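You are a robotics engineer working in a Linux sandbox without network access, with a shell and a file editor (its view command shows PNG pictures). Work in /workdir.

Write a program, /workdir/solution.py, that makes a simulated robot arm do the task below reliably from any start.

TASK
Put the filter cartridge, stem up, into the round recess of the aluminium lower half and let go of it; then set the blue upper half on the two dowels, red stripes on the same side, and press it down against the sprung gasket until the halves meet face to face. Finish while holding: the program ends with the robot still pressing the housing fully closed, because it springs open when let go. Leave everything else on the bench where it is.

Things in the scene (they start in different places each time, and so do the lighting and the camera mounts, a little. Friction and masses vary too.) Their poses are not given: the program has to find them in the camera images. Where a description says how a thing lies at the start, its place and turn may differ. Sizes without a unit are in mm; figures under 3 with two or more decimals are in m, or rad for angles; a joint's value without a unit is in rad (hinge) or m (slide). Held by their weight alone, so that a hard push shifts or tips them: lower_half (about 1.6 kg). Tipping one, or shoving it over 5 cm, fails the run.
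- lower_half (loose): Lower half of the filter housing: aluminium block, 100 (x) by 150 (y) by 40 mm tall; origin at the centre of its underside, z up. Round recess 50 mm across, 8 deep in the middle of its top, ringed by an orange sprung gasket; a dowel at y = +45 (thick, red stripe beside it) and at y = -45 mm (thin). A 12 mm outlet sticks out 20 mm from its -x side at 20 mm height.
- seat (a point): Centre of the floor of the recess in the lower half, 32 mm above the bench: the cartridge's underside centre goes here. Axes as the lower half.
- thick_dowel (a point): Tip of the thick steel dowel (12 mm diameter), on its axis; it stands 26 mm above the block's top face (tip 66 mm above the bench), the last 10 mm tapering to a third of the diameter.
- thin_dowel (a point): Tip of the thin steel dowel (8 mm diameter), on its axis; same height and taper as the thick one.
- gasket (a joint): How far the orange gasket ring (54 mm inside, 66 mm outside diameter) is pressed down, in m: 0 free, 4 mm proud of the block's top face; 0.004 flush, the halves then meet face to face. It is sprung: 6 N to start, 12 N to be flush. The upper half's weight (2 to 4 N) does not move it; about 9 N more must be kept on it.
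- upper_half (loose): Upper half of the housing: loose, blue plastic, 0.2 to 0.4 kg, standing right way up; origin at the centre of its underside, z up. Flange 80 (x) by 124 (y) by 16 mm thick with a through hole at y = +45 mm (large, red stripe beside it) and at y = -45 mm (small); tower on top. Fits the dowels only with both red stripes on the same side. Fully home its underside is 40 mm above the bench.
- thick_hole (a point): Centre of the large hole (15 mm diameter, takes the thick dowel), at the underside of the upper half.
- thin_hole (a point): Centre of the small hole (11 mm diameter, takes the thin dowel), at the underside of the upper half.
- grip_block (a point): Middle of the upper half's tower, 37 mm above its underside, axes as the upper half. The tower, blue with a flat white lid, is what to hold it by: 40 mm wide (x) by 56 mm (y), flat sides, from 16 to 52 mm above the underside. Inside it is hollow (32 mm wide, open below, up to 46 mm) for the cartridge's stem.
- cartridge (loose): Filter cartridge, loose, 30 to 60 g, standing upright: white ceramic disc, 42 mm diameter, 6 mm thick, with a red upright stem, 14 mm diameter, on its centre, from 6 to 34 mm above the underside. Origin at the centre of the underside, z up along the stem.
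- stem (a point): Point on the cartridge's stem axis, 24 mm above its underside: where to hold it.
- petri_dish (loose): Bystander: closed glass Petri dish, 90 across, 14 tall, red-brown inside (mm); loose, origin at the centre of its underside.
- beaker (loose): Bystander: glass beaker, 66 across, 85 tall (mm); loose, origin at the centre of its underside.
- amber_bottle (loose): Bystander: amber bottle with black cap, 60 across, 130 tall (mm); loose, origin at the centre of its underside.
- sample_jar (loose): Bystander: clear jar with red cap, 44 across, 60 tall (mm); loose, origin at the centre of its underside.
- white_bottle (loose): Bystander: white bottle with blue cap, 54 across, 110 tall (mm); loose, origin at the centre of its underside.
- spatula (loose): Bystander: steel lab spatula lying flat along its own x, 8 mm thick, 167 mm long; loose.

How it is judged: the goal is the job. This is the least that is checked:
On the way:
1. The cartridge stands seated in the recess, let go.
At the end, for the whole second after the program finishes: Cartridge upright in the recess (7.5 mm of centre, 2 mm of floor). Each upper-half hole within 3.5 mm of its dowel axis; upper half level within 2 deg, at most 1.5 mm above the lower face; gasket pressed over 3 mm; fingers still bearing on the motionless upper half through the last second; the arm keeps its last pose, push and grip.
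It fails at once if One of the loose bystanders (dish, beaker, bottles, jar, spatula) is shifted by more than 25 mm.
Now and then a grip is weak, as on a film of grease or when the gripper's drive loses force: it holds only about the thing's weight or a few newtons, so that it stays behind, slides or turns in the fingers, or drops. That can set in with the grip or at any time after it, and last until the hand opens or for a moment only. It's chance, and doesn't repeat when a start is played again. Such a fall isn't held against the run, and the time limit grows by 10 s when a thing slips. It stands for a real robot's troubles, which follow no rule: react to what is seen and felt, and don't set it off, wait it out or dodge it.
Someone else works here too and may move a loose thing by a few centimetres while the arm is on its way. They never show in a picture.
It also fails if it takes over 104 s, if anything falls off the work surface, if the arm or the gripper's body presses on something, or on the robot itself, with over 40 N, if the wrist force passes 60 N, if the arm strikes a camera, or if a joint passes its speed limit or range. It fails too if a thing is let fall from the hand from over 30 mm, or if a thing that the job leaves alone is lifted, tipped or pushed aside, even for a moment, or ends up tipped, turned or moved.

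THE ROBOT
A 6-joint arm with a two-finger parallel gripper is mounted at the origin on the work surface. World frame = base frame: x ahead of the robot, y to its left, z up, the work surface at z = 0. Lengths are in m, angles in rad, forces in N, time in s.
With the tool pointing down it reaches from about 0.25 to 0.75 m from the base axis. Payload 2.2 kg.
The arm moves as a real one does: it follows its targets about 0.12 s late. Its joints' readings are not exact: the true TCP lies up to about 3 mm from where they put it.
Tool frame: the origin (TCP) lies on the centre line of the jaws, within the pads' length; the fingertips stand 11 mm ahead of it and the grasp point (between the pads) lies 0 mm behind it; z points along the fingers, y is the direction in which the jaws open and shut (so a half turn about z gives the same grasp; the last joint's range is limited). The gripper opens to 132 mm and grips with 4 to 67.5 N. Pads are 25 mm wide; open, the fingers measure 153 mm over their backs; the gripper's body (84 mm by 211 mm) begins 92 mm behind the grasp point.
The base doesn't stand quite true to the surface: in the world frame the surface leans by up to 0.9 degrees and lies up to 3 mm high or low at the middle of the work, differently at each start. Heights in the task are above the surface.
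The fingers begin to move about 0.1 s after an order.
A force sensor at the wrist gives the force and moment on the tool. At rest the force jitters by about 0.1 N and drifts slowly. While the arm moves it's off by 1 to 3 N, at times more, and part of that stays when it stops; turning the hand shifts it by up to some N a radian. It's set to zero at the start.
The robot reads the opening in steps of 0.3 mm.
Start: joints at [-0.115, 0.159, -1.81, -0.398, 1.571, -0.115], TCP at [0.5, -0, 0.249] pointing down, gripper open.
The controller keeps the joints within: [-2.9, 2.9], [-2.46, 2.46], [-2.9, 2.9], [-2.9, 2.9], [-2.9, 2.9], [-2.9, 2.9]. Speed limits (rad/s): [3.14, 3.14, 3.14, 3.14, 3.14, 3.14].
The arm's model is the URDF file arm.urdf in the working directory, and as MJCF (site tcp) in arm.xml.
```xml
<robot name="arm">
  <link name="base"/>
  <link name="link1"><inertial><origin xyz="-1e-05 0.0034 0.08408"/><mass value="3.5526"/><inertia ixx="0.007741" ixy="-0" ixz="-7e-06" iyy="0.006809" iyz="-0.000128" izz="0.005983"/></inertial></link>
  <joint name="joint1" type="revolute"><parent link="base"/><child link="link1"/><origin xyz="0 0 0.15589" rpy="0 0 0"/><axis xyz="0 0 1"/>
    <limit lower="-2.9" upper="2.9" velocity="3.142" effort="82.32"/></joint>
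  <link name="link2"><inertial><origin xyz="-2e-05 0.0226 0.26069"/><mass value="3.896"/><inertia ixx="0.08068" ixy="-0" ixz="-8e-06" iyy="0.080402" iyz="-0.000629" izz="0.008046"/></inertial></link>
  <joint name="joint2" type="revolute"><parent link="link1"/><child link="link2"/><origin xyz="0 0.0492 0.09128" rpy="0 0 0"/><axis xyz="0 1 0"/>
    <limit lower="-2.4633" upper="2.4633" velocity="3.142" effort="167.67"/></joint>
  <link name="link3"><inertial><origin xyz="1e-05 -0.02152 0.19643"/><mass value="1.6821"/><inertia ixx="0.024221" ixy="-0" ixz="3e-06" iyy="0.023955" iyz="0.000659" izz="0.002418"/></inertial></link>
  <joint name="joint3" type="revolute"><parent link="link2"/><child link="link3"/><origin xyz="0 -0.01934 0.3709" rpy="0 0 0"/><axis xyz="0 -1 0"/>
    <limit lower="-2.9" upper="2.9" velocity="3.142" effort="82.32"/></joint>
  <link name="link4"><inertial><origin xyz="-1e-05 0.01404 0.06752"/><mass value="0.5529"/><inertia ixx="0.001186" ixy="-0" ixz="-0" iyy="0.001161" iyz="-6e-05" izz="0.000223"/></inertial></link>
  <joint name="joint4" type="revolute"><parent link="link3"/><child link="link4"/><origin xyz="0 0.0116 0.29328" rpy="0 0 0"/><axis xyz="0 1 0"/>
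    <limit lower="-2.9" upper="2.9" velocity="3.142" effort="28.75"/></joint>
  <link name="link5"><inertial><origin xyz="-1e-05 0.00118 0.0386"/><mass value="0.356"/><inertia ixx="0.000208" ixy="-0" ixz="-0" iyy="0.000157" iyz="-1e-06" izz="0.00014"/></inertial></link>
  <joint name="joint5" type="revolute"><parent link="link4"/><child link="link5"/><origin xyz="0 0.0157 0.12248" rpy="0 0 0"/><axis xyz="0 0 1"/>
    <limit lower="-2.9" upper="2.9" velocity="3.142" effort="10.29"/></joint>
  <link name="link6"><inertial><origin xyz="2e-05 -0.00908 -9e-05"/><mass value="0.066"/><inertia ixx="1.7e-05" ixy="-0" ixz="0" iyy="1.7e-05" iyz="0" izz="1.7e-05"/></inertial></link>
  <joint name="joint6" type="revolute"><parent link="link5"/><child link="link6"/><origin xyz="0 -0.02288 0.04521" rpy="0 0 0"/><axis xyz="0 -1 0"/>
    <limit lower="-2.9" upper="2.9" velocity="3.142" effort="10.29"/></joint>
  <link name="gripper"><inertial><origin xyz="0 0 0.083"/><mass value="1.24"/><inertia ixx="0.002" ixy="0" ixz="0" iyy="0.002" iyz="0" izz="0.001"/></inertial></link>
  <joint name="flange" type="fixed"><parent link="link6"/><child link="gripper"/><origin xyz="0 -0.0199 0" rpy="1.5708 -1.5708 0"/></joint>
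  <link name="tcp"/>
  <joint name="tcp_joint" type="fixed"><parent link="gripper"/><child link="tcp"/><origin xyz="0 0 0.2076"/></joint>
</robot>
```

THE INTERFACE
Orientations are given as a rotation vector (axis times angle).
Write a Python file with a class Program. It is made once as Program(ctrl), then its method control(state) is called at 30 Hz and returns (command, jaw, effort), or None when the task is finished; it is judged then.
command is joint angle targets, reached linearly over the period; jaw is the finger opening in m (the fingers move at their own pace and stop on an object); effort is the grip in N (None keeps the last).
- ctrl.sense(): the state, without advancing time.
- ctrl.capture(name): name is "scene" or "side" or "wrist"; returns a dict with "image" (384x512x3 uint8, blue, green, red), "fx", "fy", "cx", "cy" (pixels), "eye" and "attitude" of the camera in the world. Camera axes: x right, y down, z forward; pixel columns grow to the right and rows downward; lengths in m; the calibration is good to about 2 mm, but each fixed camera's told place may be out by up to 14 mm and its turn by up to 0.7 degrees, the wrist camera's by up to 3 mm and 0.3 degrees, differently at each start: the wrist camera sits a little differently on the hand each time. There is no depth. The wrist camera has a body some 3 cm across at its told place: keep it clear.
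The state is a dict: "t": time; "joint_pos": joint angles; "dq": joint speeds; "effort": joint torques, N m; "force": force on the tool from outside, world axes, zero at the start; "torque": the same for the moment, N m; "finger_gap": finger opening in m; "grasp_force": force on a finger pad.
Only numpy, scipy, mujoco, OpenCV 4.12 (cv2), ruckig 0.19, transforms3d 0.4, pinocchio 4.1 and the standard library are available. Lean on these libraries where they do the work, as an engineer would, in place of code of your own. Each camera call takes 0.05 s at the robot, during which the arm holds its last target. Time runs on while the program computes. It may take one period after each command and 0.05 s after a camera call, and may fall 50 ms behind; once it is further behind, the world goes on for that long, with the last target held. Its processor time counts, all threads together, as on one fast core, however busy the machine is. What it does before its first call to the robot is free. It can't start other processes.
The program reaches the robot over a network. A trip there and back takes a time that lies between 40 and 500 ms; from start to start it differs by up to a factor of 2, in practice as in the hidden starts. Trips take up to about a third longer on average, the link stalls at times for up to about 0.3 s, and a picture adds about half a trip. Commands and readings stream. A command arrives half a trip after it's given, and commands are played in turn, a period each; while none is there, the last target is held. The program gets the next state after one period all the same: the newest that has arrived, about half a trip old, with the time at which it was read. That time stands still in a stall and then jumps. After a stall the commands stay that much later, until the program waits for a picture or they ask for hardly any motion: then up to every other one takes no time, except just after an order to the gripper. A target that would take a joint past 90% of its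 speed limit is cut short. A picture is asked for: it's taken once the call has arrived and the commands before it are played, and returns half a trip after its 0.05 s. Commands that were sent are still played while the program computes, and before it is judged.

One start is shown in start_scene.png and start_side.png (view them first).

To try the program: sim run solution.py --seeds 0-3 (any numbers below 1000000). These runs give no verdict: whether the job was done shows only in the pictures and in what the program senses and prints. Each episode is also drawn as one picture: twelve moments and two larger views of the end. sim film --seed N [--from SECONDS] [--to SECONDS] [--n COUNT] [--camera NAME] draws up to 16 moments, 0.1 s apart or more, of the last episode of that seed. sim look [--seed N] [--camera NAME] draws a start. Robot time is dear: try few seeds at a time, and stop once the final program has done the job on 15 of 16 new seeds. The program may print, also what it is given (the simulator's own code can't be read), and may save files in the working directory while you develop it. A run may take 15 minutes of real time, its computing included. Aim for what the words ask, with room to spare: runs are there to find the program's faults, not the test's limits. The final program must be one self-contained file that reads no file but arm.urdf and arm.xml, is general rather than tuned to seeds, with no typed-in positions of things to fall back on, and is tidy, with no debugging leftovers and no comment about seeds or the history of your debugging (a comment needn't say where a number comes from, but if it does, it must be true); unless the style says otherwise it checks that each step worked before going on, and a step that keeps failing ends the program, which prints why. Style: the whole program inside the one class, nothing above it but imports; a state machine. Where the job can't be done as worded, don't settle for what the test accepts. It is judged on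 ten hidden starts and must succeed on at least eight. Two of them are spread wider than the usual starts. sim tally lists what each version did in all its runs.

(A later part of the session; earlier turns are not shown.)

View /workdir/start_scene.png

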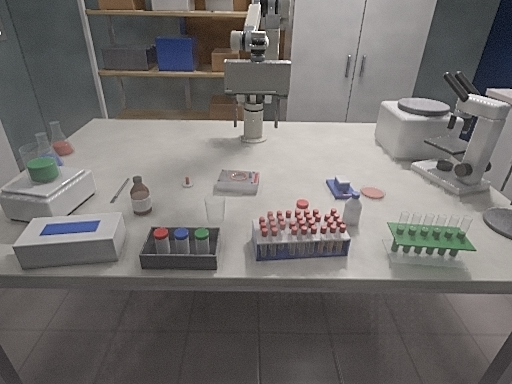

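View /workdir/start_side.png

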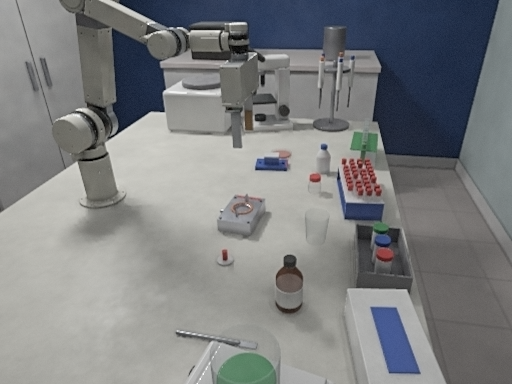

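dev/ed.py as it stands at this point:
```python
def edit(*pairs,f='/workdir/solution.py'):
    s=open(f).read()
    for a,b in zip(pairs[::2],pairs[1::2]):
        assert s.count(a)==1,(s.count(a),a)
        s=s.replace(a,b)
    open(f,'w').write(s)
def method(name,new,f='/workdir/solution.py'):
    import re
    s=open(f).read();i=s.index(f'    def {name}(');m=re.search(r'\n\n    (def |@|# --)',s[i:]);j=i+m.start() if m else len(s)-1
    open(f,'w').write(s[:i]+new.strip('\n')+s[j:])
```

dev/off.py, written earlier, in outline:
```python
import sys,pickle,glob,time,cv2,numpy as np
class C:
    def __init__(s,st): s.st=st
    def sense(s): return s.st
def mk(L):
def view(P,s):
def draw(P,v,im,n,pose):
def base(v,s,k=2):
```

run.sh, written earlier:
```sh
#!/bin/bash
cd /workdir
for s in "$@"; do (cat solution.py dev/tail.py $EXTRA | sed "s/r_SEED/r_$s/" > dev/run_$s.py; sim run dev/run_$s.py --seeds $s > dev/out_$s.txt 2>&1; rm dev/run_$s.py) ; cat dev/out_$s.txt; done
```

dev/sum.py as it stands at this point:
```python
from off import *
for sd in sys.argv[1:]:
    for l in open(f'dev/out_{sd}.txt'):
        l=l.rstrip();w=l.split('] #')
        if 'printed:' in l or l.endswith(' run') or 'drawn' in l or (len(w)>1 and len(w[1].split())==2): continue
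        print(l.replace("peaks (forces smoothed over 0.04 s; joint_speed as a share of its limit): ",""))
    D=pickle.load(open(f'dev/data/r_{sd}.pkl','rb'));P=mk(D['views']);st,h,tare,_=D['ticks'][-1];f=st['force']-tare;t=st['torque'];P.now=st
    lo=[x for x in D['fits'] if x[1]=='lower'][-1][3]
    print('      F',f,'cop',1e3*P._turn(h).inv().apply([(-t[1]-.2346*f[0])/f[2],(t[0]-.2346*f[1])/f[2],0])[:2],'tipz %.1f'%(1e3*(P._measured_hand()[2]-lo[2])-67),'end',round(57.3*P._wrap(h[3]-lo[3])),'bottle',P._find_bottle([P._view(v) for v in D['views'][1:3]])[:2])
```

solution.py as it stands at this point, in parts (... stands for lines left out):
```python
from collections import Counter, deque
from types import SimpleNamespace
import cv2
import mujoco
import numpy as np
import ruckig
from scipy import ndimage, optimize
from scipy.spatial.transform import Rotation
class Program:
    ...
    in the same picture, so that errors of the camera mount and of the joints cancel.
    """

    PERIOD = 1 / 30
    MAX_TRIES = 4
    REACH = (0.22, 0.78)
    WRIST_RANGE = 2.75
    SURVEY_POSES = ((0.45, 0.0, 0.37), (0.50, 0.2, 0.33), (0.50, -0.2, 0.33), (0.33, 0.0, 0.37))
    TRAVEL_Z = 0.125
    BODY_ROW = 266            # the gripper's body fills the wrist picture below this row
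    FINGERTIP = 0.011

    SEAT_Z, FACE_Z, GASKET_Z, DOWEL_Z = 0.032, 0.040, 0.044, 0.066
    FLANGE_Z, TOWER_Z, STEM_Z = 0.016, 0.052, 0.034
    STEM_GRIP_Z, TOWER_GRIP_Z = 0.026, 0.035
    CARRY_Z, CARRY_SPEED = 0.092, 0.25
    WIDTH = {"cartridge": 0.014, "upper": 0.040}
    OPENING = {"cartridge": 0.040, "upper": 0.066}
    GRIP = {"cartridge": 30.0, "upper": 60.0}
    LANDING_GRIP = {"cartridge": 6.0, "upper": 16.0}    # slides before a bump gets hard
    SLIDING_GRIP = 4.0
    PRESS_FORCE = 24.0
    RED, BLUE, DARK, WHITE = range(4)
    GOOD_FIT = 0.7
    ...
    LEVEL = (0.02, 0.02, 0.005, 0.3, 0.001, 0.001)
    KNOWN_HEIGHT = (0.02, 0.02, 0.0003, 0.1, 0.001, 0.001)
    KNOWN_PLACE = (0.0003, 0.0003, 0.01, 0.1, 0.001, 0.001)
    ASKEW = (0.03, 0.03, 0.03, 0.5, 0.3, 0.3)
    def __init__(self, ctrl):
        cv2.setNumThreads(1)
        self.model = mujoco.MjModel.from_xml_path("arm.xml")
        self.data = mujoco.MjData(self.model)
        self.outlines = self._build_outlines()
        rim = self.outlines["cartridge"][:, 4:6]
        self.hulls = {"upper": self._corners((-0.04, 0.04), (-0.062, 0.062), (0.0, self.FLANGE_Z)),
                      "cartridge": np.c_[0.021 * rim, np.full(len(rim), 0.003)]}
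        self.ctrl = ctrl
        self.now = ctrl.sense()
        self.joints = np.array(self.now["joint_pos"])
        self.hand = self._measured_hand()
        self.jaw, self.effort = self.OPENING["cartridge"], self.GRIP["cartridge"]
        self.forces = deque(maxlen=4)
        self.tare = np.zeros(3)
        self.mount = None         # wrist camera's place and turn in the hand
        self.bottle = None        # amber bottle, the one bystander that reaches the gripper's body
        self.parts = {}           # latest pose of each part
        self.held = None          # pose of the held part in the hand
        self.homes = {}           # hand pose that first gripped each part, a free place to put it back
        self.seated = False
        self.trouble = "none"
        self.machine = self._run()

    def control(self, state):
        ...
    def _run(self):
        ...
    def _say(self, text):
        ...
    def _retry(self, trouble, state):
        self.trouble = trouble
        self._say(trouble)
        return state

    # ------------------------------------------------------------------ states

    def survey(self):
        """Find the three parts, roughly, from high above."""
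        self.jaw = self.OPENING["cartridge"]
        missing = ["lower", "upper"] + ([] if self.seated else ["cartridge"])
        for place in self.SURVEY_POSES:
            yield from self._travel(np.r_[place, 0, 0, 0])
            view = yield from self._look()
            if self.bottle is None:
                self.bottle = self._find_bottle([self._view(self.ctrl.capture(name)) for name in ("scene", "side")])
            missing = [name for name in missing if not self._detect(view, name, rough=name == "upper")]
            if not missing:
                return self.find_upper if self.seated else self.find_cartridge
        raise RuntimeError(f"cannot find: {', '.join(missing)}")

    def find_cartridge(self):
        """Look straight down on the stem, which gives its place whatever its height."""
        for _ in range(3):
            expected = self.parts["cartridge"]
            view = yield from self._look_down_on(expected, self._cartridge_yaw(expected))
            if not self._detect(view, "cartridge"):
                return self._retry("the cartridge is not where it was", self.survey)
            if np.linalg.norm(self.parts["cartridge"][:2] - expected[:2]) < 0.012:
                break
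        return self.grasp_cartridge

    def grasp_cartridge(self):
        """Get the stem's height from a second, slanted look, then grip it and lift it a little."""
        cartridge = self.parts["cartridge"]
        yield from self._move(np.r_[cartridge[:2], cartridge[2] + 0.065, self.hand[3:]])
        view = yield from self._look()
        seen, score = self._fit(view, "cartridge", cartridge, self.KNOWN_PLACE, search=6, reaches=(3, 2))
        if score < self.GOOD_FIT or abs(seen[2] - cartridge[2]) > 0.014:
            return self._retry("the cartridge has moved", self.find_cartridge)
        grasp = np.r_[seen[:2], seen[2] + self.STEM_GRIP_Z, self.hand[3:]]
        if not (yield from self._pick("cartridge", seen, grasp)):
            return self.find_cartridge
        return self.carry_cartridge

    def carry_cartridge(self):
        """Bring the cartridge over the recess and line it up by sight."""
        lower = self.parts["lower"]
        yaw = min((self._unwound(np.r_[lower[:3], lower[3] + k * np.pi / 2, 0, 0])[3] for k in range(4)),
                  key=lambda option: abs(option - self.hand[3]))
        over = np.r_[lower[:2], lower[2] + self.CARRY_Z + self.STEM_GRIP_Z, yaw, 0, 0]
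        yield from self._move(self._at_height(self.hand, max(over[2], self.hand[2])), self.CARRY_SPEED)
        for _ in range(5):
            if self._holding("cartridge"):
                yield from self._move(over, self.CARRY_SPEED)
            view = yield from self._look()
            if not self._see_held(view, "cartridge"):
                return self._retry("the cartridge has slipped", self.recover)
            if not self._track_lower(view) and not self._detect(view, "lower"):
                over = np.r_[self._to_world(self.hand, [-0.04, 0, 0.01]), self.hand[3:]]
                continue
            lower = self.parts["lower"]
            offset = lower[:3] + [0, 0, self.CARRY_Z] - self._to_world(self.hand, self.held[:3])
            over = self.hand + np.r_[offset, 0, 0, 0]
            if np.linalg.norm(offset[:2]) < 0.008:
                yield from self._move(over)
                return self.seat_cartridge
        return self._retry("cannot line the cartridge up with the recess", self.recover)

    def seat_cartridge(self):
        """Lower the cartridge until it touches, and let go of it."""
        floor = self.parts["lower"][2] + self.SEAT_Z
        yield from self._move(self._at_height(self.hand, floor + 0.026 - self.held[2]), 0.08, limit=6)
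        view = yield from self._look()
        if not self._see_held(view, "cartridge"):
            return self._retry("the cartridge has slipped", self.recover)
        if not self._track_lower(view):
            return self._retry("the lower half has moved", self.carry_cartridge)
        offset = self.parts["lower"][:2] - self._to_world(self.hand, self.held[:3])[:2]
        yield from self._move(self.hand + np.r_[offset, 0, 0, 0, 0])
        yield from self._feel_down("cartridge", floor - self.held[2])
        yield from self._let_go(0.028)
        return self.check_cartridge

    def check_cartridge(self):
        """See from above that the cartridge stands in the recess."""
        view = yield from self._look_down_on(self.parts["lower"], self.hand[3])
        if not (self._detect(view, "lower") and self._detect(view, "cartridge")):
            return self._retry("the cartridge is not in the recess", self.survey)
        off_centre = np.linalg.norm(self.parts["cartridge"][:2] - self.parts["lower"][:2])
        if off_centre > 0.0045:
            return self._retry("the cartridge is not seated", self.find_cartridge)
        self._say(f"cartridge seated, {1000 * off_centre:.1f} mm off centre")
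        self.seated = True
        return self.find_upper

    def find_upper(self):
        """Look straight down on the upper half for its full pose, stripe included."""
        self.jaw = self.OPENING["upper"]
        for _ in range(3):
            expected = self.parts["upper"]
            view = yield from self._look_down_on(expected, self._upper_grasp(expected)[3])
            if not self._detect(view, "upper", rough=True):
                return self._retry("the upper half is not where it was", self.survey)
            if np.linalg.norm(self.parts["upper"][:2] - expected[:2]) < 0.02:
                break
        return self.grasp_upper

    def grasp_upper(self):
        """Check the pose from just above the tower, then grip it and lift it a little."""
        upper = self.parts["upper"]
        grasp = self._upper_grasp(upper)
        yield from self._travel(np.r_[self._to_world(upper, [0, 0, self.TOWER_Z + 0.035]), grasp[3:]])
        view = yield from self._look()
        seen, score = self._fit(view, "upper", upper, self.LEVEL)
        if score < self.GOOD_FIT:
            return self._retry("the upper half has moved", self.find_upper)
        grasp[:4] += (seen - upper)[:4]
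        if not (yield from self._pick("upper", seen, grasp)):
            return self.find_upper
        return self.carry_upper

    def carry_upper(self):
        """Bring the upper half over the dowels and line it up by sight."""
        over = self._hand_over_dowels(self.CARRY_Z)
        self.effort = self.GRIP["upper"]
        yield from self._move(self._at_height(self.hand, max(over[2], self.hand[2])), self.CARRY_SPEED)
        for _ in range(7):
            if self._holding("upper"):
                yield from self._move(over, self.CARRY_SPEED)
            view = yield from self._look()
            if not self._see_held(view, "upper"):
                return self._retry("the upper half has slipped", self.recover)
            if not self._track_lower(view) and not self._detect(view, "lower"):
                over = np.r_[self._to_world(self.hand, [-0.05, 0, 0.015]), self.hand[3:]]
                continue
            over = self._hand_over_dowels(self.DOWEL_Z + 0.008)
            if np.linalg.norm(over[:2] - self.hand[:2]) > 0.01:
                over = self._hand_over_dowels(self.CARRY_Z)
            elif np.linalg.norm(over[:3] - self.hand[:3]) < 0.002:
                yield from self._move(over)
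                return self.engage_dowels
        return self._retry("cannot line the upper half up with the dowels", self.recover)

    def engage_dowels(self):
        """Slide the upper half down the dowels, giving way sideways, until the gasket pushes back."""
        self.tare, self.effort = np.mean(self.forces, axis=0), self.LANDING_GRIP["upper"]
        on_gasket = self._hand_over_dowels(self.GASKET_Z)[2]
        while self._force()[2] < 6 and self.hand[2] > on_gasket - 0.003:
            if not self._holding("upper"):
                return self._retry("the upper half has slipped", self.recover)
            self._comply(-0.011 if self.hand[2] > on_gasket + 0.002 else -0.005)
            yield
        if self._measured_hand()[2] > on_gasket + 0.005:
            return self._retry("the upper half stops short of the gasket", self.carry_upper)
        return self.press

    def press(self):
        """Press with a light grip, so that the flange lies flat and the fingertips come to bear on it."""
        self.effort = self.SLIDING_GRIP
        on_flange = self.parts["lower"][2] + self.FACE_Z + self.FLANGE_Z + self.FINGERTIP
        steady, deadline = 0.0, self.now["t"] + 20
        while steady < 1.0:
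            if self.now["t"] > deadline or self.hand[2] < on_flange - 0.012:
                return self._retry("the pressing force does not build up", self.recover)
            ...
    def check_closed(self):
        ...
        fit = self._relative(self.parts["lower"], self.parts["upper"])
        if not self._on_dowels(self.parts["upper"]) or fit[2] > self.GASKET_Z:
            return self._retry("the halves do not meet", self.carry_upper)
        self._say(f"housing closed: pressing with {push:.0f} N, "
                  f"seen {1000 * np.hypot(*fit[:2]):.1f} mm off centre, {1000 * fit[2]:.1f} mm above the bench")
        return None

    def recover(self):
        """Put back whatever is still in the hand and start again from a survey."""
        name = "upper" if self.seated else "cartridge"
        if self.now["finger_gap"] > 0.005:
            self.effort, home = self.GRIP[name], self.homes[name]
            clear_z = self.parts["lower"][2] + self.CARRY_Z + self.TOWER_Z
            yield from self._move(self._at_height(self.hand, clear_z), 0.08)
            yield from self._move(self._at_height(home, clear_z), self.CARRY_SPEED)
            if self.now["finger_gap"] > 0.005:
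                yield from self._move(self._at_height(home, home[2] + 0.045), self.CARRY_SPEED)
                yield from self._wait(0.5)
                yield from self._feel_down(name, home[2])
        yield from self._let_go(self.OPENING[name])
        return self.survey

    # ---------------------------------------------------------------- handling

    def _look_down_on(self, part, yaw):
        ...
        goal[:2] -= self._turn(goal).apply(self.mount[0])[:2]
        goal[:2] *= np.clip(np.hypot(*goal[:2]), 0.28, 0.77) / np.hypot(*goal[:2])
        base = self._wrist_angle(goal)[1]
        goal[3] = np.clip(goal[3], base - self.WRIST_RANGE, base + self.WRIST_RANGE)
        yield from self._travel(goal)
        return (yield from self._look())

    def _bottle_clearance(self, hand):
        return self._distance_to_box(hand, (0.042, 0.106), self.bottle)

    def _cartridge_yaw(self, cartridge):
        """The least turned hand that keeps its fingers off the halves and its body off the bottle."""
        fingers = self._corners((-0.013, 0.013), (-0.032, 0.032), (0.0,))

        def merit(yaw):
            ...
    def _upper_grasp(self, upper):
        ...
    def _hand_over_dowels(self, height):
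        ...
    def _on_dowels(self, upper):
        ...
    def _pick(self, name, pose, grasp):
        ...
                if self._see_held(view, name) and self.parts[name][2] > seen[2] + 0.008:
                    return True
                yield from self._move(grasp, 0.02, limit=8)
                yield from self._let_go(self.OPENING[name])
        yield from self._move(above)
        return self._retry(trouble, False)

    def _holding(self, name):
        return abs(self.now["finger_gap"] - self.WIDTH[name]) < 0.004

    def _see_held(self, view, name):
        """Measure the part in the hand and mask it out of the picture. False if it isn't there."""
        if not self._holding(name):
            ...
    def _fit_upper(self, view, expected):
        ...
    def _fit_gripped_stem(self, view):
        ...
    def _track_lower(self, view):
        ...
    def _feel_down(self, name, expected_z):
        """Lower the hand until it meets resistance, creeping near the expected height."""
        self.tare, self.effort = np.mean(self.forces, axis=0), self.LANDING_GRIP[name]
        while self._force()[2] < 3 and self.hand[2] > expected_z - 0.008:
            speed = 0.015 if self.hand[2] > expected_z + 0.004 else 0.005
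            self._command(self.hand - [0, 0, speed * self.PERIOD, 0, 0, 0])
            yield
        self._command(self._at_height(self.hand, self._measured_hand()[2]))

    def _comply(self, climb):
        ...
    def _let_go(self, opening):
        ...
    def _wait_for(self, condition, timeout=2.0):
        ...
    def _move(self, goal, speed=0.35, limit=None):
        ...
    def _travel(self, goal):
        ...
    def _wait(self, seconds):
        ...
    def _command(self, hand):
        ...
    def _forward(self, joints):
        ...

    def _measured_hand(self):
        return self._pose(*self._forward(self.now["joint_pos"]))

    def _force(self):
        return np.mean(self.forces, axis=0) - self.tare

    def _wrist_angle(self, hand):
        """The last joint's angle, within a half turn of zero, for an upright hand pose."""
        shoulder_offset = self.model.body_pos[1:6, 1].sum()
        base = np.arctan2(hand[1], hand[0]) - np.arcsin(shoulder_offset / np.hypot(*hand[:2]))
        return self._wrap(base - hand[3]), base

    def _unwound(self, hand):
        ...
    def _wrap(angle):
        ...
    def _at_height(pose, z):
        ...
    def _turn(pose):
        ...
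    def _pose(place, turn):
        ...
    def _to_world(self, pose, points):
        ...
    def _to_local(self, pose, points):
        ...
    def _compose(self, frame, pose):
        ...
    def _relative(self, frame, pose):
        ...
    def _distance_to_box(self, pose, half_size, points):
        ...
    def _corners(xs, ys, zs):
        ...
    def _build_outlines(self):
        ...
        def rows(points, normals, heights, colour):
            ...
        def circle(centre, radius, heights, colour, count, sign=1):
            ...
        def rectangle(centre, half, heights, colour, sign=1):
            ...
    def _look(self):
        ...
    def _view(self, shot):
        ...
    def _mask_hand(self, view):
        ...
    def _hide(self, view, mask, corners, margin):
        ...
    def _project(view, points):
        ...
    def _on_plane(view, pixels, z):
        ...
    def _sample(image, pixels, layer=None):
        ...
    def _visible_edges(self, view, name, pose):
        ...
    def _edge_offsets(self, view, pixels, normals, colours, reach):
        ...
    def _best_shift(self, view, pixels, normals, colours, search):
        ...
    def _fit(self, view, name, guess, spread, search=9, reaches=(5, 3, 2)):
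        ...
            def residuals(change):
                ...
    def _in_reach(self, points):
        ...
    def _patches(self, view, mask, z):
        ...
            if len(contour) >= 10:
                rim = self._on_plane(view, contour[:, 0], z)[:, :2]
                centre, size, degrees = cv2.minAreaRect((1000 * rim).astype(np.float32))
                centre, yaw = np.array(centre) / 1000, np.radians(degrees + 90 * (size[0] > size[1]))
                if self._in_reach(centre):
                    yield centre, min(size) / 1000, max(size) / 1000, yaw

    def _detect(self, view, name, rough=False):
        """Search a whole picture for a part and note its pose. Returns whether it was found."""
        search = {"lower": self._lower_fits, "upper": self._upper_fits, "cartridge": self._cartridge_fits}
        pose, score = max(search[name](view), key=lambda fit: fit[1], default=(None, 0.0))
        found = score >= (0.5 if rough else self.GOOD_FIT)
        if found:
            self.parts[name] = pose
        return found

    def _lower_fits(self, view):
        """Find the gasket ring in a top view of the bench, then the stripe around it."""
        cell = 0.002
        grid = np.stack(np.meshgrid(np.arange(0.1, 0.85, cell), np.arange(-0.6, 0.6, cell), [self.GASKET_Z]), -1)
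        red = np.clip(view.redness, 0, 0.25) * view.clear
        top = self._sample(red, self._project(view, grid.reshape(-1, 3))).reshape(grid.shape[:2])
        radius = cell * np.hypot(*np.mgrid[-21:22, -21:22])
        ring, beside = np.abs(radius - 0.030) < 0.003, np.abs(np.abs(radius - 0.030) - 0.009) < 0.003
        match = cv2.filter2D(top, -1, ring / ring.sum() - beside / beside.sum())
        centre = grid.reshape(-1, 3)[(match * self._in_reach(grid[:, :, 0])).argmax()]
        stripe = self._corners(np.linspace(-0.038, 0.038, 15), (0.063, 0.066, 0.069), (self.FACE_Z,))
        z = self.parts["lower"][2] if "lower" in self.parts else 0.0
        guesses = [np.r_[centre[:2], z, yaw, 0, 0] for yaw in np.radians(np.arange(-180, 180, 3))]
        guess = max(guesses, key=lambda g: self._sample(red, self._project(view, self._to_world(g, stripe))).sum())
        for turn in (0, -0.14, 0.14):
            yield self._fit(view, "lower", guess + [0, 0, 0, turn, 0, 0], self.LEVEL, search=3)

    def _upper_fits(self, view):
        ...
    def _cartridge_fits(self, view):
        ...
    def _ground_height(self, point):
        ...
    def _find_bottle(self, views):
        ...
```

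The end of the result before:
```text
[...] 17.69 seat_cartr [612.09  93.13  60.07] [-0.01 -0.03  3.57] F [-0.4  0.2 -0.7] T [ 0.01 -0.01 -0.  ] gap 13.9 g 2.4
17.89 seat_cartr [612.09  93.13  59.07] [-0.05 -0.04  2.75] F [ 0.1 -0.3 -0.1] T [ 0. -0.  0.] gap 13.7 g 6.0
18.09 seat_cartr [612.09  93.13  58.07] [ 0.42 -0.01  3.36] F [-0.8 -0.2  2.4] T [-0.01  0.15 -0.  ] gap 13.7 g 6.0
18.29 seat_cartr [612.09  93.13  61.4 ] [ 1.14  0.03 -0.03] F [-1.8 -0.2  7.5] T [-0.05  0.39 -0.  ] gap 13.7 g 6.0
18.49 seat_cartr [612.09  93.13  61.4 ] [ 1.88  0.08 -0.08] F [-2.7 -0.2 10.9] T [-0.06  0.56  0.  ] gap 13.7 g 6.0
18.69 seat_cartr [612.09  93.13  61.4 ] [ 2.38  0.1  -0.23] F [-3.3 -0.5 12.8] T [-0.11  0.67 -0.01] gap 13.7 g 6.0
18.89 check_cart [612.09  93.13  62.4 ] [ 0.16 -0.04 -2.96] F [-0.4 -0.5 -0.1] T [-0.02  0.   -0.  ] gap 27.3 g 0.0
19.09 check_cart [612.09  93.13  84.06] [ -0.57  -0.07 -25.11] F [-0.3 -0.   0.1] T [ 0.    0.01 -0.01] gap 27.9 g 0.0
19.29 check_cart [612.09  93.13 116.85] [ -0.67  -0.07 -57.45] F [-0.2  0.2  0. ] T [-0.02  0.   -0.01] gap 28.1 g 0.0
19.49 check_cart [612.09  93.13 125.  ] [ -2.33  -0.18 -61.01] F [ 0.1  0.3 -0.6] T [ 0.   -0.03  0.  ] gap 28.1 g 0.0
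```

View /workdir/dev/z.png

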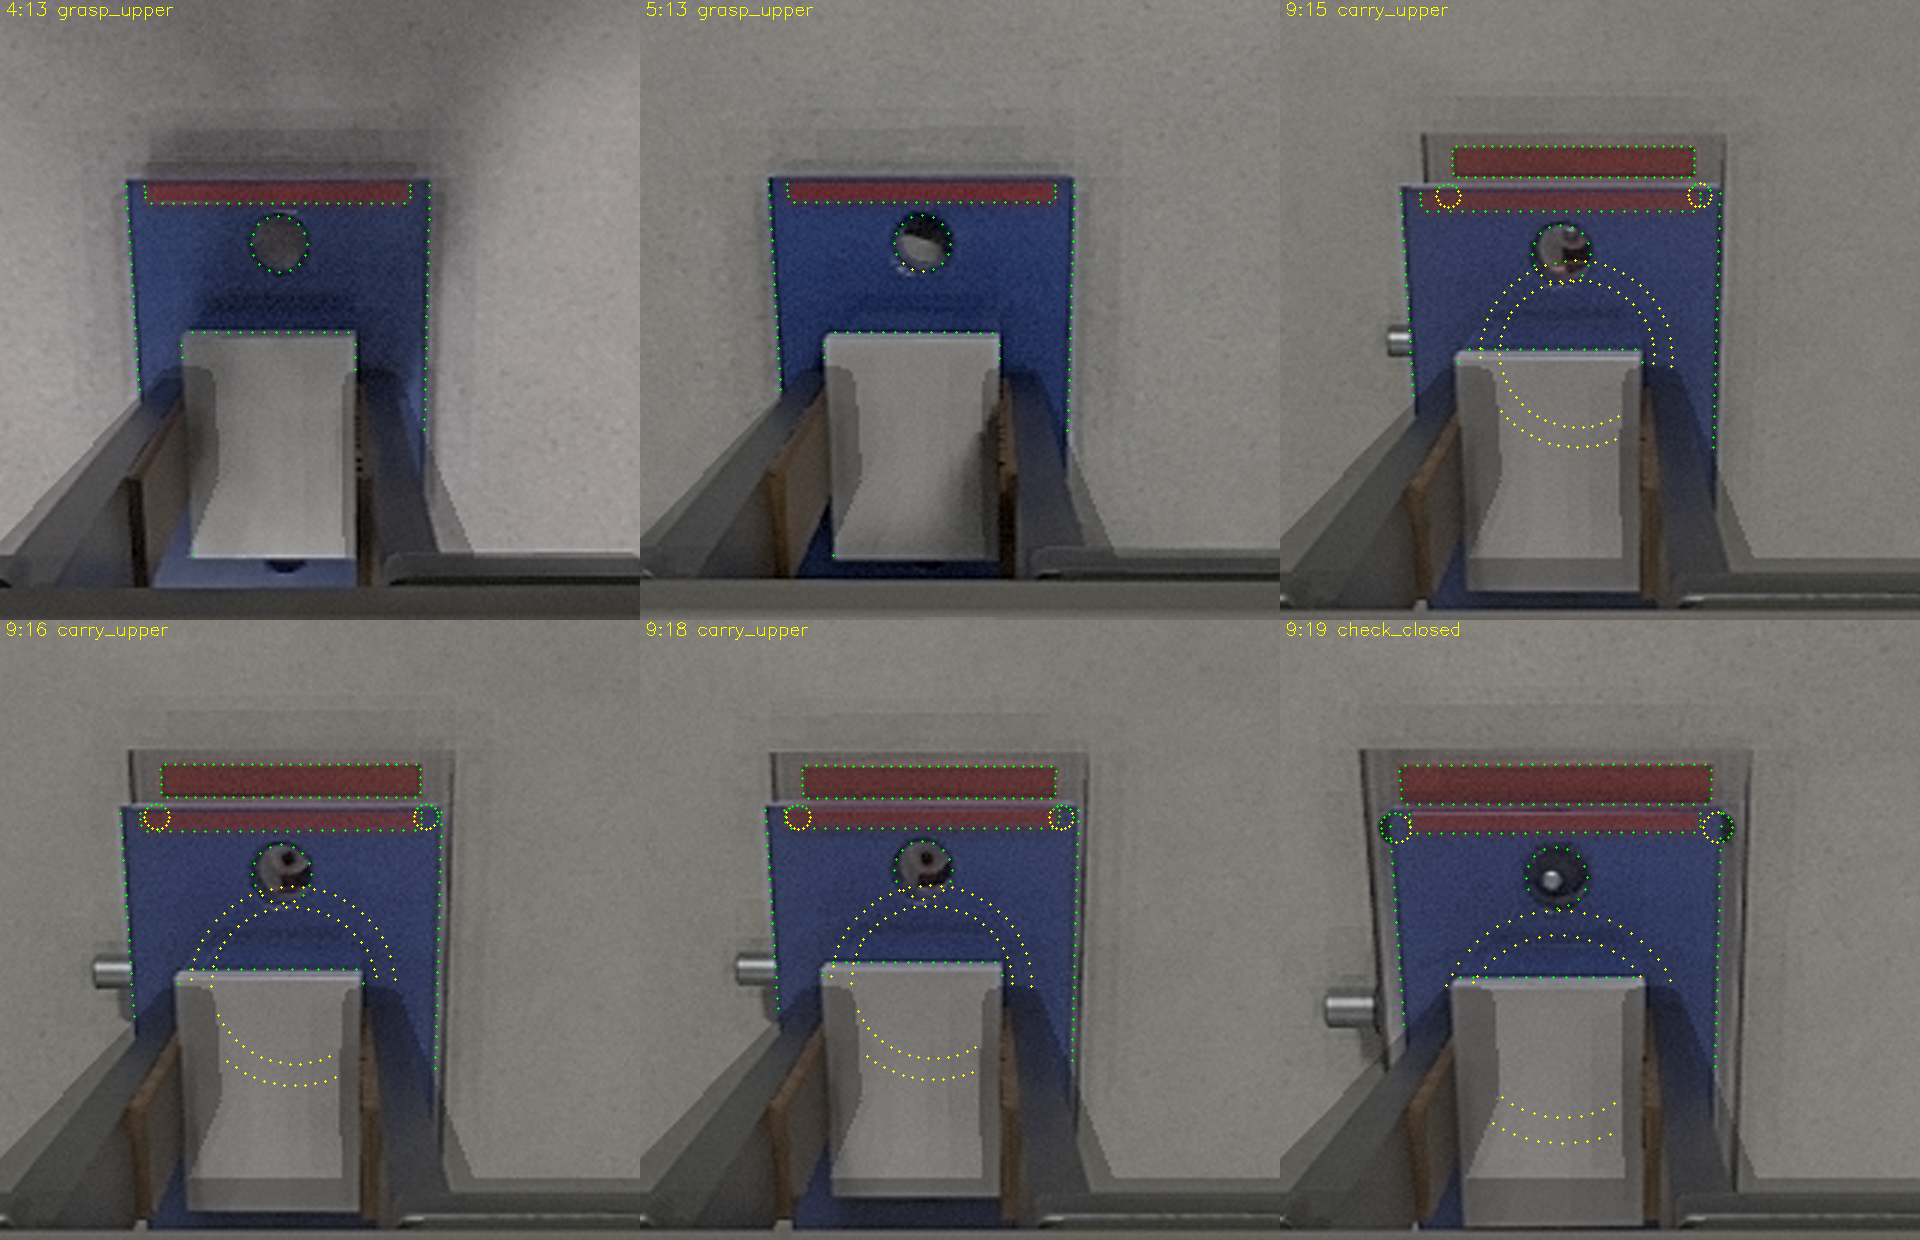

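```bash
cd /workdir; cat > dev/t.py <<'E'
from ed import *
method('survey','''
    def survey(self):
        """Find the parts, roughly, from high above."""
        self.jaw = self.OPENING["cartridge"]
        missing = {"upper"} if self.seated else {"lower", "upper", "cartridge"}
        for place in self.SURVEY_POSES:
            yield from self._travel(np.r_[place, 0, 0, 0])
            view = yield from self._look()
            if self.bottles is None:
                self.bottles = self._find_bottles([self._view(self.ctrl.capture(name)) for name in ("scene", "side")])
            for name in ("lower", "upper", "cartridge"):
                if name in missing and self._detect(view, name):
                    missing.remove(name)
            if not missing:
                return self.find_upper if self.seated else self.find_cartridge
        raise RuntimeError(f"cannot find: {', '.join(sorted(missing))}")
''')
method('_find_bottle','''
    def _find_bottles(self, views):
        """Where both fixed cameras see an amber column under a dark cap, and a blue cap on its own."""
        grid = self._corners(np.arange(0.2, 0.85, 0.006), np.arange(-0.6, 0.6, 0.006), (0.0,))

        def contrast(view, layer, z, beside):
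            smooth, sideways = cv2.GaussianBlur(layer, (0, 0), 2), view.turn.apply([1, 0, 0])
            left, middle, right = (self._sample(smooth, self._project(view, grid + [0, 0, z] + step * sideways))
                                   for step in (-beside, 0, beside))
            return np.clip(middle - np.maximum(left, right), 0.01, 0.3)

        amber, white = np.ones((2, len(grid)))
        for view in views:
            amber *= np.minimum(contrast(view, view.redness, 0.07, 0.05), 0.1)
            for z, beside in ((0.12, 0.03), (0.095, 0.05), (0.07, 0.05)):
                amber *= contrast(view, 1 - view.brightness, z, beside)
            white *= contrast(view, np.maximum(view.blueness, 0), 0.102, 0.03)
        return grid[[amber.argmax(), white.argmax()]] + [[0, 0, 0.13], [0, 0, 0.11]]
''')
method('engage_dowels','''
    def engage_dowels(self):
        """Slide the upper half down the dowels, giving way sideways, until the gasket pushes back."""
        self._zero_force()
        self.effort = self.LANDING_GRIP["upper"]
        on_gasket = self._hand_over_dowels(self.GASKET_Z)[2]
        while self._force()[2] < 6 and self.hand[2] > on_gasket - 0.003 and self._holding("upper"):
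            self._comply(-0.011 if self.hand[2] > on_gasket + 0.002 else -0.005)
            yield
        view = yield from self._look()
        if not self._see_held(view, "upper"):
            return self._retry("the upper half has slipped", self.recover)
        if not self._on_dowels(self.parts["upper"]):
            return self._retry("the upper half stops short of the gasket", self.carry_upper)
        return self.press
''')
method('recover','''
    def recover(self):
        """Put back whatever is still in the hand and start again from a survey."""
        name = "upper" if self.seated else "cartridge"
        home = self.homes[name]
        yield from self._carry(name, home + [0, 0, 0.04, 0, 0, 0])
        yield from self._wait(0.6)
        if not self._empty():
            yield from self._feel_down(name, home[2])
        yield from self._let_go(self.OPENING[name])
        return self.survey
''')
edit('''    def _bottle_clearance(self, hand):
        return self._distance_to_box(hand, (0.042, 0.106), self.bottle)
''','''    def _carry(self, name, goal):
        """Take the held part to a hand pose: just clear of the dowels, or of a bottle if one is near."""
        self.effort = self.GRIP[name]
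        lower = self.parts["lower"]
        level = lower[2] - self.held[2]
        way = np.linspace(self.hand[:2], goal[:2], 30)
        radius = np.hypot(*self.hulls[name][0, :2])
        near_bottle = np.linalg.norm(way[:, None] - self.bottles[:, :2], axis=2).min() < radius + 0.055
        z = max(level + (self.OVER_BOTTLES_Z if near_bottle else self.CARRY_Z), self.hand[2])
        if np.linalg.norm(self.hand[:2] - lower[:2]) < 0.02 and self.hand[2] < level + self.DOWEL_Z:
            yield from self._move(self._at_height(self.hand, level + self.DOWEL_Z), 0.015)
        for waypoint in (self._at_height(self.hand, z), self._at_height(goal, z), goal):
            if not self._empty():
                yield from self._move(waypoint, self.CARRY_SPEED)

    def _bottle_clearance(self, hand):
        return self._distance_to_box(hand, self.HALF_BODY, self.bottles)
''',
'''        yield from self._move(self._at_height(self.hand, max(over[2], self.hand[2])), self.CARRY_SPEED)
        for _ in range(5):
            if self._holding("cartridge"):
                yield from self._move(over, self.CARRY_SPEED)
''','''        yield from self._carry("cartridge", over)
        for _ in range(5):
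''',
'''                over = np.r_[self._to_world(self.hand, [-0.04, 0, 0.01]), self.hand[3:]]
''','''                yield from self._step_back()
''',
'''            lower = self.parts["lower"]
            offset = lower[:3] + [0, 0, self.CARRY_Z] - self._to_world(self.hand, self.held[:3])
            over = self.hand + np.r_[offset, 0, 0, 0]
            if np.linalg.norm(offset[:2]) < 0.008:
                yield from self._move(over)
''','''            offset = self.parts["lower"][:3] + [0, 0, self.CARRY_Z] - self._to_world(self.hand, self.held[:3])
            yield from self._move(self.hand + np.r_[offset, 0, 0, 0], self.CARRY_SPEED)
            if np.linalg.norm(offset[:2]) < 0.008:
''',
'''        over = self._hand_over_dowels(self.CARRY_Z)
        self.effort = self.GRIP["upper"]
        yield from self._move(self._at_height(self.hand, max(over[2], self.hand[2])), self.CARRY_SPEED)
        for _ in range(7):
            if self._holding("upper"):
                yield from self._move(over, self.CARRY_SPEED)
''','''        yield from self._carry("upper", self._hand_over_dowels(self.CARRY_Z))
        for _ in range(7):
''',
'''                over = np.r_[self._to_world(self.hand, [-0.05, 0, 0.015]), self.hand[3:]]
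''','''                yield from self._step_back()
''',
'''            if np.linalg.norm(over[:2] - self.hand[:2]) > 0.01:
                over = self._hand_over_dowels(self.CARRY_Z)
            elif np.linalg.norm(over[:3] - self.hand[:3]) < 0.002:
                yield from self._move(over)
''','''            offset = over[:3] - self.hand[:3]
            if np.linalg.norm(offset[:2]) > 0.01:
                over = self._hand_over_dowels(self.CARRY_Z)
            yield from self._move(over, self.CARRY_SPEED)
            if np.linalg.norm(offset) < 0.0025:
''',
'''    def _holding(self''','''    def _step_back(self):
        """Draw the held part back and up, out of the camera's way."""
        yield from self._move(np.r_[self._to_world(self.hand, [-0.045, 0, 0.02]), self.hand[3:]], self.CARRY_SPEED)

    def _empty(self):
        return self.now["finger_gap"] < 0.004

    def _holding(self''',
'''        yield from self._feel_down("cartridge", floor - self.held[2])
        yield from self._let_go(0.028)
''','''        yield from self._feel_down("cartridge", floor - self.held[2])
        above_floor = self.hand[2] + self.held[2] - floor
        yield from self._let_go(0.028)
        if above_floor > 0.0055:
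            return self._retry("the cartridge stopped above the recess floor", self.find_cartridge)
''',
'''        if not (yield from self._pick("upper", seen, grasp)):
            return self.find_upper
        return self.carry_upper''','''        if not (yield from self._grip("upper", seen, grasp)):
            return self.find_upper
        if self._on_dowels(seen):
            return self.press
        return self.carry_upper if (yield from self._test_lift("upper")) else self.find_upper''',
'''        if not (yield from self._pick("cartridge", seen, grasp)):
            return self.find_cartridge
        return self.carry_cartridge''','''        if (yield from self._grip("cartridge", seen, grasp)) and (yield from self._test_lift("cartridge")):
            return self.carry_cartridge
        return self.find_cartridge''',
'''        self.tare, self.effort = np.mean(self.forces, axis=0), self.LANDING_GRIP[name]
        while self._force()[2] < 3 ''','''        self._zero_force()
        self.effort = self.LANDING_GRIP[name]
        while self._force()[2] < 2.5 ''','0.004 else 0.005','0.004 else 0.004',
'''    def _wrist_angle(''','''    def _zero_force(self):
        self.tare = np.mean(self.forces, axis=0)

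    def _wrist_angle(''',
"self.bottle = None        # amber bottle, the one bystander that reaches the gripper's body","self.bottles = None       # tops of the two bystanders that are taller than a part is carried",
'TRAVEL_Z = 0.125','TRAVEL_Z = 0.15','CARRY_Z, CARRY_SPEED = 0.092, 0.25','CARRY_Z, OVER_BOTTLES_Z, CARRY_SPEED = 0.094, 0.145, 0.25',
'    FINGERTIP = 0.011\n','    FINGERTIP = 0.011\n    HALF_BODY = (0.042, 0.106)\n',
'"upper", rough=True','"upper"','name, rough=False','name','0.5 if rough else','0.5 if name == "upper" else',
'''        """Look straight down on the stem, which gives its place whatever its height."""
''','''        """Look straight down on the stem, which gives its place whatever its height."""
''','off_centre > 0.0045','off_centre > 0.005',
'''        z = self.parts["lower"][2] if "lower" in self.parts else 0.0
        guesses = [np.r_[centre[:2], z, yaw, 0, 0] for yaw in np.radians(np.arange(-180, 180, 3))]
        guess = max(guesses, key=lambda g: self._sample(red, self._project(view, self._to_world(g, stripe))).sum())
        for turn in (0, -0.14, 0.14):
            yield self._fit(view, "lower", guess + [0, 0, 0, turn, 0, 0], self.LEVEL, search=3)''','''        last = self.parts.get("lower", np.zeros(6))

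        def guess(yaw):
            return np.r_[centre[:2], last[2], yaw, 0, 0]

        def stripe_seen(yaw):
            return self._sample(red, self._project(view, self._to_world(guess(yaw), stripe))).sum()

        spread = self.LEVEL if self.held is None else self.KNOWN_HEIGHT
        for yaw in (max(np.radians(np.arange(-180, 180, 3)), key=stripe_seen), last[3]):
            for turn in (0, -0.14, 0.14):
                yield self._fit(view, "lower", guess(yaw + turn), spread, search=3)''')
method('_pick','''
    def _grip(self, name, pose, grasp):
        """Come down around a part, see that it is still there and close on it."""
        above = self.hand.copy()
        self.jaw = self.OPENING[name]
        self._zero_force()
        trouble = f"the fingers met something on the way to the {self.TITLES[name]}"
        if (yield from self._move(grasp, 0.06, limit=8)):
            view = yield from self._look()
            seen, score = self._fit(view, name, pose, self.KNOWN_HEIGHT, search=6, reaches=(3, 2))
            trouble = f"the {self.TITLES[name]} has moved"
            if score >= self.GOOD_FIT and np.linalg.norm(seen[:2] - pose[:2]) < 0.003:
                self.parts[name], self.held = seen, self._relative(view.hand, seen)
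                self.homes.setdefault(name, grasp)
                self.jaw, self.effort = 0.0, self.LANDING_GRIP[name]
                yield from self._wait_for(lambda: self.now["finger_gap"] < self.WIDTH[name] + 0.002)
                return True
        yield from self._move(above, 0.1)
        return self._retry(trouble, False)

    def _test_lift(self, name):
        """See that the gripped part follows a short lift; if not, set it down and let go."""
        grasp, start = self.hand.copy(), self.parts[name]
        self.effort = self.GRIP[name]
        yield from self._wait(0.15)
        yield from self._move(grasp + [0, 0, 0.012, 0, 0, 0], 0.05)
        view = yield from self._look()
        if self._see_held(view, name) and self.parts[name][2] > start[2] + 0.007:
            return True
        if not self._empty():
            self.effort = self.LANDING_GRIP[name]
            yield from self._move(grasp + [0, 0, 0.001, 0, 0, 0], 0.02, limit=8)
        yield from self._let_go(self.OPENING[name])
        return self._retry(f"the {self.TITLES[name]} did not come along", False)
''')
edit('    WIDTH = {','    TITLES = {"cartridge": "cartridge", "upper": "upper half", "lower": "lower half"}\n    WIDTH = {')
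E
python dev/t.py; sed -i "s/,'bottle',P._find_bottle.*/)/" dev/sum.py; cat > dev/t.py <<'E'
from off import *
ims=[]
for sd in range(12):
    D=pickle.load(open(f'dev/data/r_{sd}.pkl','rb'));P=mk(D['views']);B=P._find_bottles([P._view(v) for v in D['views'][1:3]]);print(sd,B[:,:2].ravel())
    v=view(P,D['views'][0]);im=D['views'][0]['image'].copy()
    for b in B:
        a,c=P._project(v,np.array([b,b*[1,1,0]])).astype(int);cv2.line(im,a,c,(0,255,0),1);cv2.circle(im,c,3,(0,255,0))
    ims.append(im[:280])
mont(ims,3)
E
python dev/t.py
```

View /workdir/dev/z.png

```text
0 [ 0.66 -0.34  0.69  0.35]
1 [ 0.74 -0.32  0.72  0.36]
2 [ 0.76 -0.32  0.73  0.35]
3 [ 0.68 -0.29  0.75  0.26]
4 [ 0.67 -0.35  0.73  0.35]
5 [ 0.72 -0.38  0.72  0.28]
6 [ 0.67 -0.37  0.7   0.31]
7 [ 0.72 -0.3   0.69  0.37]
8 [ 0.65 -0.37  0.68  0.29]
9 [ 0.71 -0.31  0.73  0.32]
10 [ 0.71 -0.37  0.7   0.3 ]
11 [ 0.7  -0.34  0.73  0.29]
```

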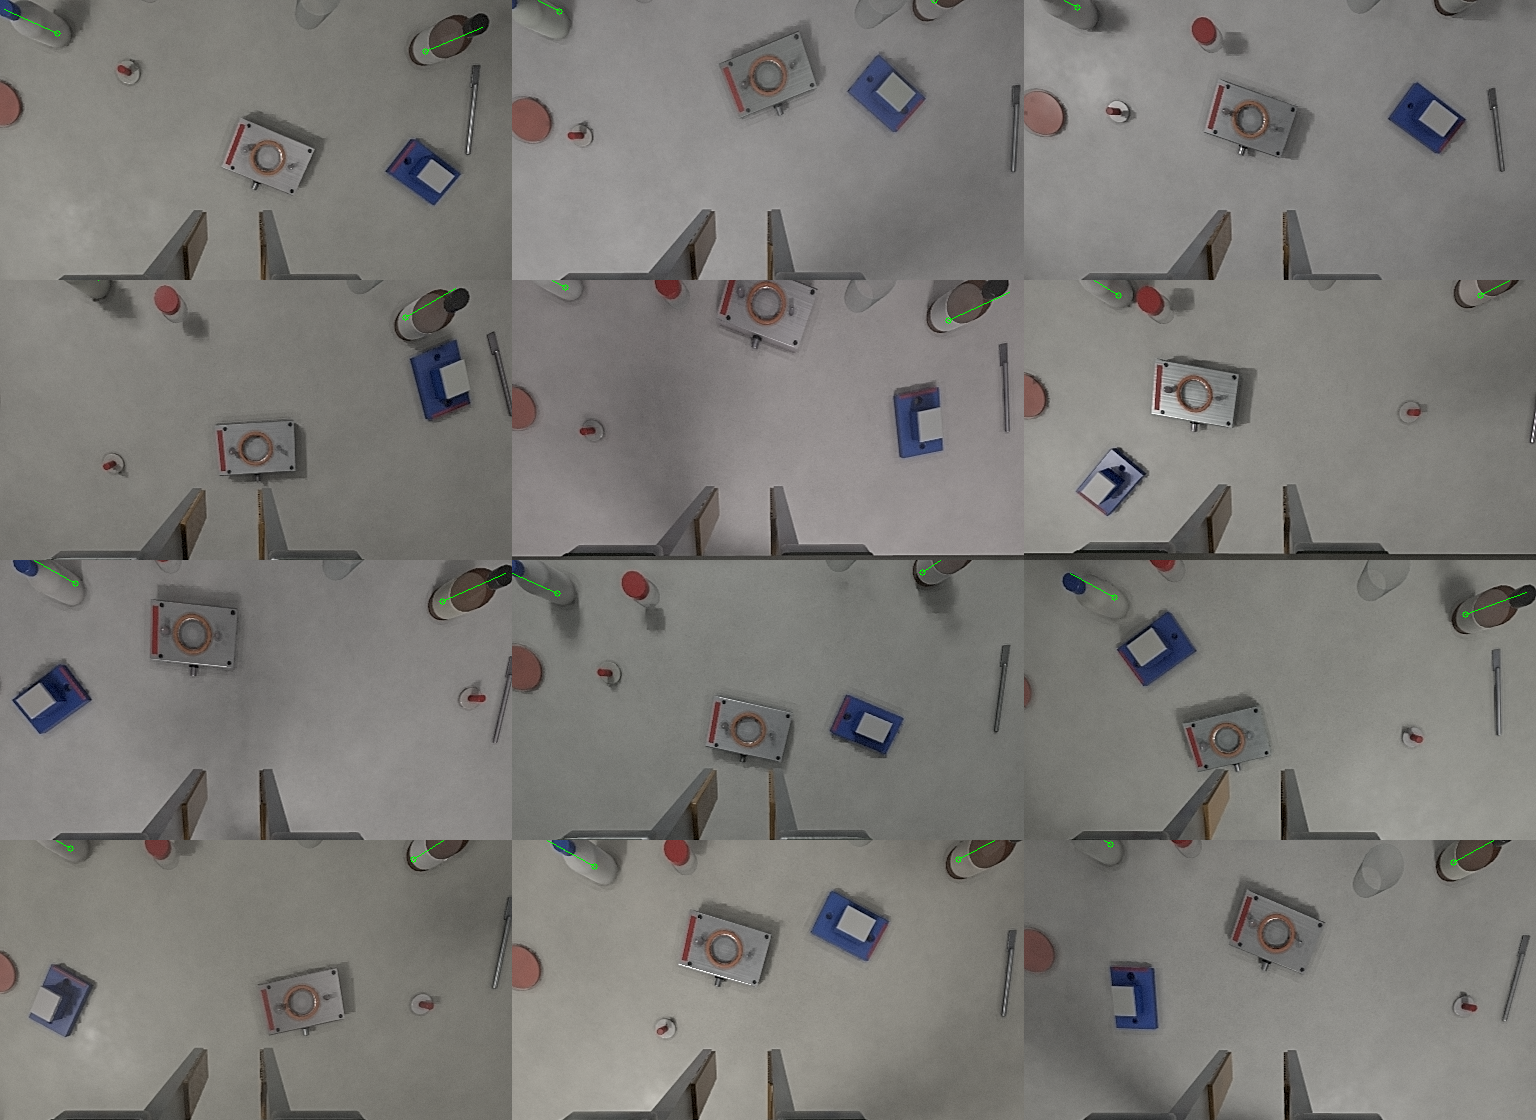

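```bash
cd /workdir; sed -i 's/((0.45, 0.0, 0.37), (0.50, 0.2, 0.33), (0.50, -0.2, 0.33), (0.33, 0.0, 0.37))/((0.47, 0.0, 0.37), (0.35, 0.0, 0.37), (0.55, 0.18, 0.33), (0.55, -0.18, 0.33))/' solution.py
cat > dev/inj.py <<'E'

Logged = Program
class Program(Logged):
    PLAN = {20: ('carry_cartridge', 'dist', .15), 21: ('carry_upper', 'dist', .17), 22: ('carry_upper', 'dist', .03), 23: ('engage_dowels', 'dist', 1),
            24: ('carry_cartridge', 'dist', .02), 25: ('carry_cartridge', 'dist', .075), 26: ('carry_upper', 'dist', .10), 27: None}['r_SEED'[2:] and int('r_SEED'[2:])]
    left = 6
    def _upper_grasp(s, upper):
        if s.PLAN: return super()._upper_grasp(upper)
        return s._unwound(s._compose(upper, np.r_[0, 0, .047, -np.pi / 2, 0, 0]))
    def control(s, st):
        r = super().control(st)
        if r and s.PLAN and s.left and (s.left < 6 or (s.tag == s.PLAN[0] and np.linalg.norm(s.hand[:2] - s.parts['lower'][:2]) < s.PLAN[2])):
            if s.left == 6: print('INJECT', st['t'])
            s.left -= 1
            return r[0], .018 if 'cart' in s.PLAN[0] else .044, r[2]
        return r
E
EXTRA=dev/inj.py dev/run.sh 20 21 22 23; EXTRA=dev/inj.py dev/run.sh 24 25 26 27
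```

```text
seed 20: stopped at 0.00 s: the program stopped with an error, or used up its computing time (0.0 s)
  {'wrist_N': 0.0, 'joint_speed': 0.0}
    Traceback (most recent call last):
      File "/workdir/dev/run_20.py", line 879, in <module>
        class Program(Logged):
      File "/workdir/dev/run_20.py", line 881, in Program
        24: ('carry_cartridge', 'dist', .02), 25: ('carry_cartridge', 'dist', .075), 26: ('carry_upper', 'dist', .10), 27: None}['r_20'[2:] and int('r_SEED'[2:])]
                                                                                                                                                ~~~^^^^^^^^^^^^^^
    ValueError: invalid literal for int() with base 10: 'SEED'
seed 24: stopped at 0.00 s: the program stopped with an error, or used up its computing time (0.0 s)
  {'wrist_N': 0.0, 'joint_speed': 0.0}
    Traceback (most recent call last):
      File "/workdir/dev/run_24.py", line 879, in <module>
        class Program(Logged):
      File "/workdir/dev/run_24.py", line 881, in Program
        24: ('carry_cartridge', 'dist', .02), 25: ('carry_cartridge', 'dist', .075), 26: ('carry_upper', 'dist', .10), 27: None}['r_24'[2:] and int('r_SEED'[2:])]
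                                                                                                                                                ~~~^^^^^^^^^^^^^^
    ValueError: invalid literal for int() with base 10: 'SEED'
Traceback (most recent call last):
  File "/workdir/dev/sum.py", line 7, in <module>
    D=pickle.load(open(f'dev/data/r_{sd}.pkl','rb'));P=mk(D['views']);st,h,tare,_=D['ticks'][-1];f=st['force']-tare;t=st['torque'];P.now=st
                  ~~~~^^^^^^^^^^^^^^^^^^^^^^^^^^^^^
FileNotFoundError: [Errno 2] No such file or directory: 'dev/data/r_20.pkl'
Traceback (most recent call last):
  File "/workdir/dev/sum.py", line 7, in <module>
    D=pickle.load(open(f'dev/data/r_{sd}.pkl','rb'));P=mk(D['views']);st,h,tare,_=D['ticks'][-1];f=st['force']-tare;t=st['torque'];P.now=st
                  ~~~~^^^^^^^^^^^^^^^^^^^^^^^^^^^^^
FileNotFoundError: [Errno 2] No such file or directory: 'dev/data/r_24.pkl'
```

```bash
cd /workdir; sed -i "s/\['r_SEED'\[2:\] and int/[int/" dev/inj.py; EXTRA=dev/inj.py dev/run.sh 20 21 22 23 && EXTRA=dev/inj.py dev/run.sh 24 25 26 27
```

```text
seed 20: ran (58.51 s, 0.49 s of it while the program computed)
  {'wrist_N': 23.31, 'joint_speed': 0.69}; upsets: ['cartridge was moved 26 mm at 3.3 s']
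    INJECT 11.2083
    [ 12.5 s] #9 the cartridge has slipped
    [ 33.2 s] #17 cartridge seated, 3.5 mm off centre
    [ 57.1 s] #25 housing closed: pressing with 25 N, seen 1.4 mm off centre, 38.8 mm above the bench
      F [-7.32  1.95 24.54] cop [-5.98 22.4 ] tipz -0.2 end 90
seed 21: ran (57.15 s, 0.37 s of it while the program computed)
  {'wrist_N': 22.33, 'joint_speed': 0.68}
    [ 18.1 s] #10 cartridge seated, 1.4 mm off centre
    INJECT 27.1667
    [ 28.9 s] #15 the upper half has slipped
    [ 55.7 s] #24 housing closed: pressing with 24 N, seen 0.7 mm off centre, 39.8 mm above the bench
      F [-6.45  1.2  23.71] cop [-6.48 24.03] tipz 1.1 end 90
seed 22: ran (60.73 s, 0.65 s of it while the program computed)
  {'wrist_N': 19.53, 'joint_speed': 0.69}
    [ 18.3 s] #10 cartridge seated, 2.4 mm off centre
    INJECT 28.9083
    [ 29.9 s] #15 the upper half has slipped
    [ 59.3 s] #24 housing closed: pressing with 21 N, seen 1.2 mm off centre, 40.9 mm above the bench
      F [-3.43  0.69 21.25] cop [-2.73 31.  ] tipz 2.7 end 90
seed 23: ran (57.18 s, 0.51 s of it while the program computed)
  {'wrist_N': 23.38, 'joint_speed': 0.47}; upsets: ['cartridge was moved 27 mm at 3.6 s']
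    [ 20.5 s] #11 cartridge seated, 1.3 mm off centre
    INJECT 34.3
    [ 35.6 s] #18 the upper half has slipped
    [ 55.7 s] #23 housing closed: pressing with 23 N, seen 0.5 mm off centre, 39.5 mm above the bench
      F [-5.52 -0.79 22.61] cop [-6.02 28.76] tipz -0.7 end 90
seed 24: ran (60.13 s, 0.47 s of it while the program computed)
  {'wrist_N': 19.44, 'joint_speed': 0.59}; upsets: ['cartridge was moved 35 mm at 3.0 s']
    INJECT 11.4583
    [ 12.5 s] #9 the cartridge has slipped
    [ 35.2 s] #17 cartridge seated, 2.9 mm off centre
    [ 58.7 s] #25 housing closed: pressing with 22 N, seen 0.9 mm off centre, 38.7 mm above the bench
      F [-3.92 -0.5  21.61] cop [ -5.79 -26.42] tipz 1.9 end -90
seed 25: ran (27.78 s, 0.33 s of it while the program computed)
  {'wrist_N': 2.27, 'joint_speed': 0.42}
    INJECT 10.625
    [ 12.0 s] #8 the cartridge has slipped
    [ 19.0 s] #11 the cartridge has moved
    [ 22.7 s] #13 the cartridge has moved
    [ 26.4 s] #15 the cartridge has moved
    [ 26.4 s] #15 giving up in find_cartridge: too many tries, last trouble: the cartridge has moved
      F [ 1.21 -0.17 -1.05] cop [241.66 -46.47] tipz -0.9 end 6
seed 26: ran (50.04 s, 1.74 s of it while the program computed)
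  {'wrist_N': 7.66, 'joint_speed': 0.53}
    [ 19.0 s] #10 cartridge seated, 1.9 mm off centre
    INJECT 28.925
    [ 30.8 s] #15 the upper half has slipped
    [ 38.1 s] #18 the upper half is not where it was
    [ 43.2 s] #21 the upper half is not where it was
    [ 48.4 s] #24 the upper half is not where it was
    [ 48.4 s] #24 giving up in survey: too many tries, last trouble: the upper half is not where it was
      F [ 0.71  1.87 -1.58] cop [ 92.37 182.64] tipz 187.1 end 7
seed 27: ran (48.18 s, 0.36 s of it while the program computed)
  {'wrist_N': 19.23, 'joint_speed': 0.75}; upsets: ['cartridge was moved 32 mm at 3.1 s']
    [ 19.3 s] #11 cartridge seated, 1.5 mm off centre
    [ 46.7 s] #19 housing closed: pressing with 22 N, seen 1.0 mm off centre, 40.2 mm above the bench
      F [-4.33 -0.71 22.16] cop [  0.33 -29.53] tipz 1.9 end -90
```

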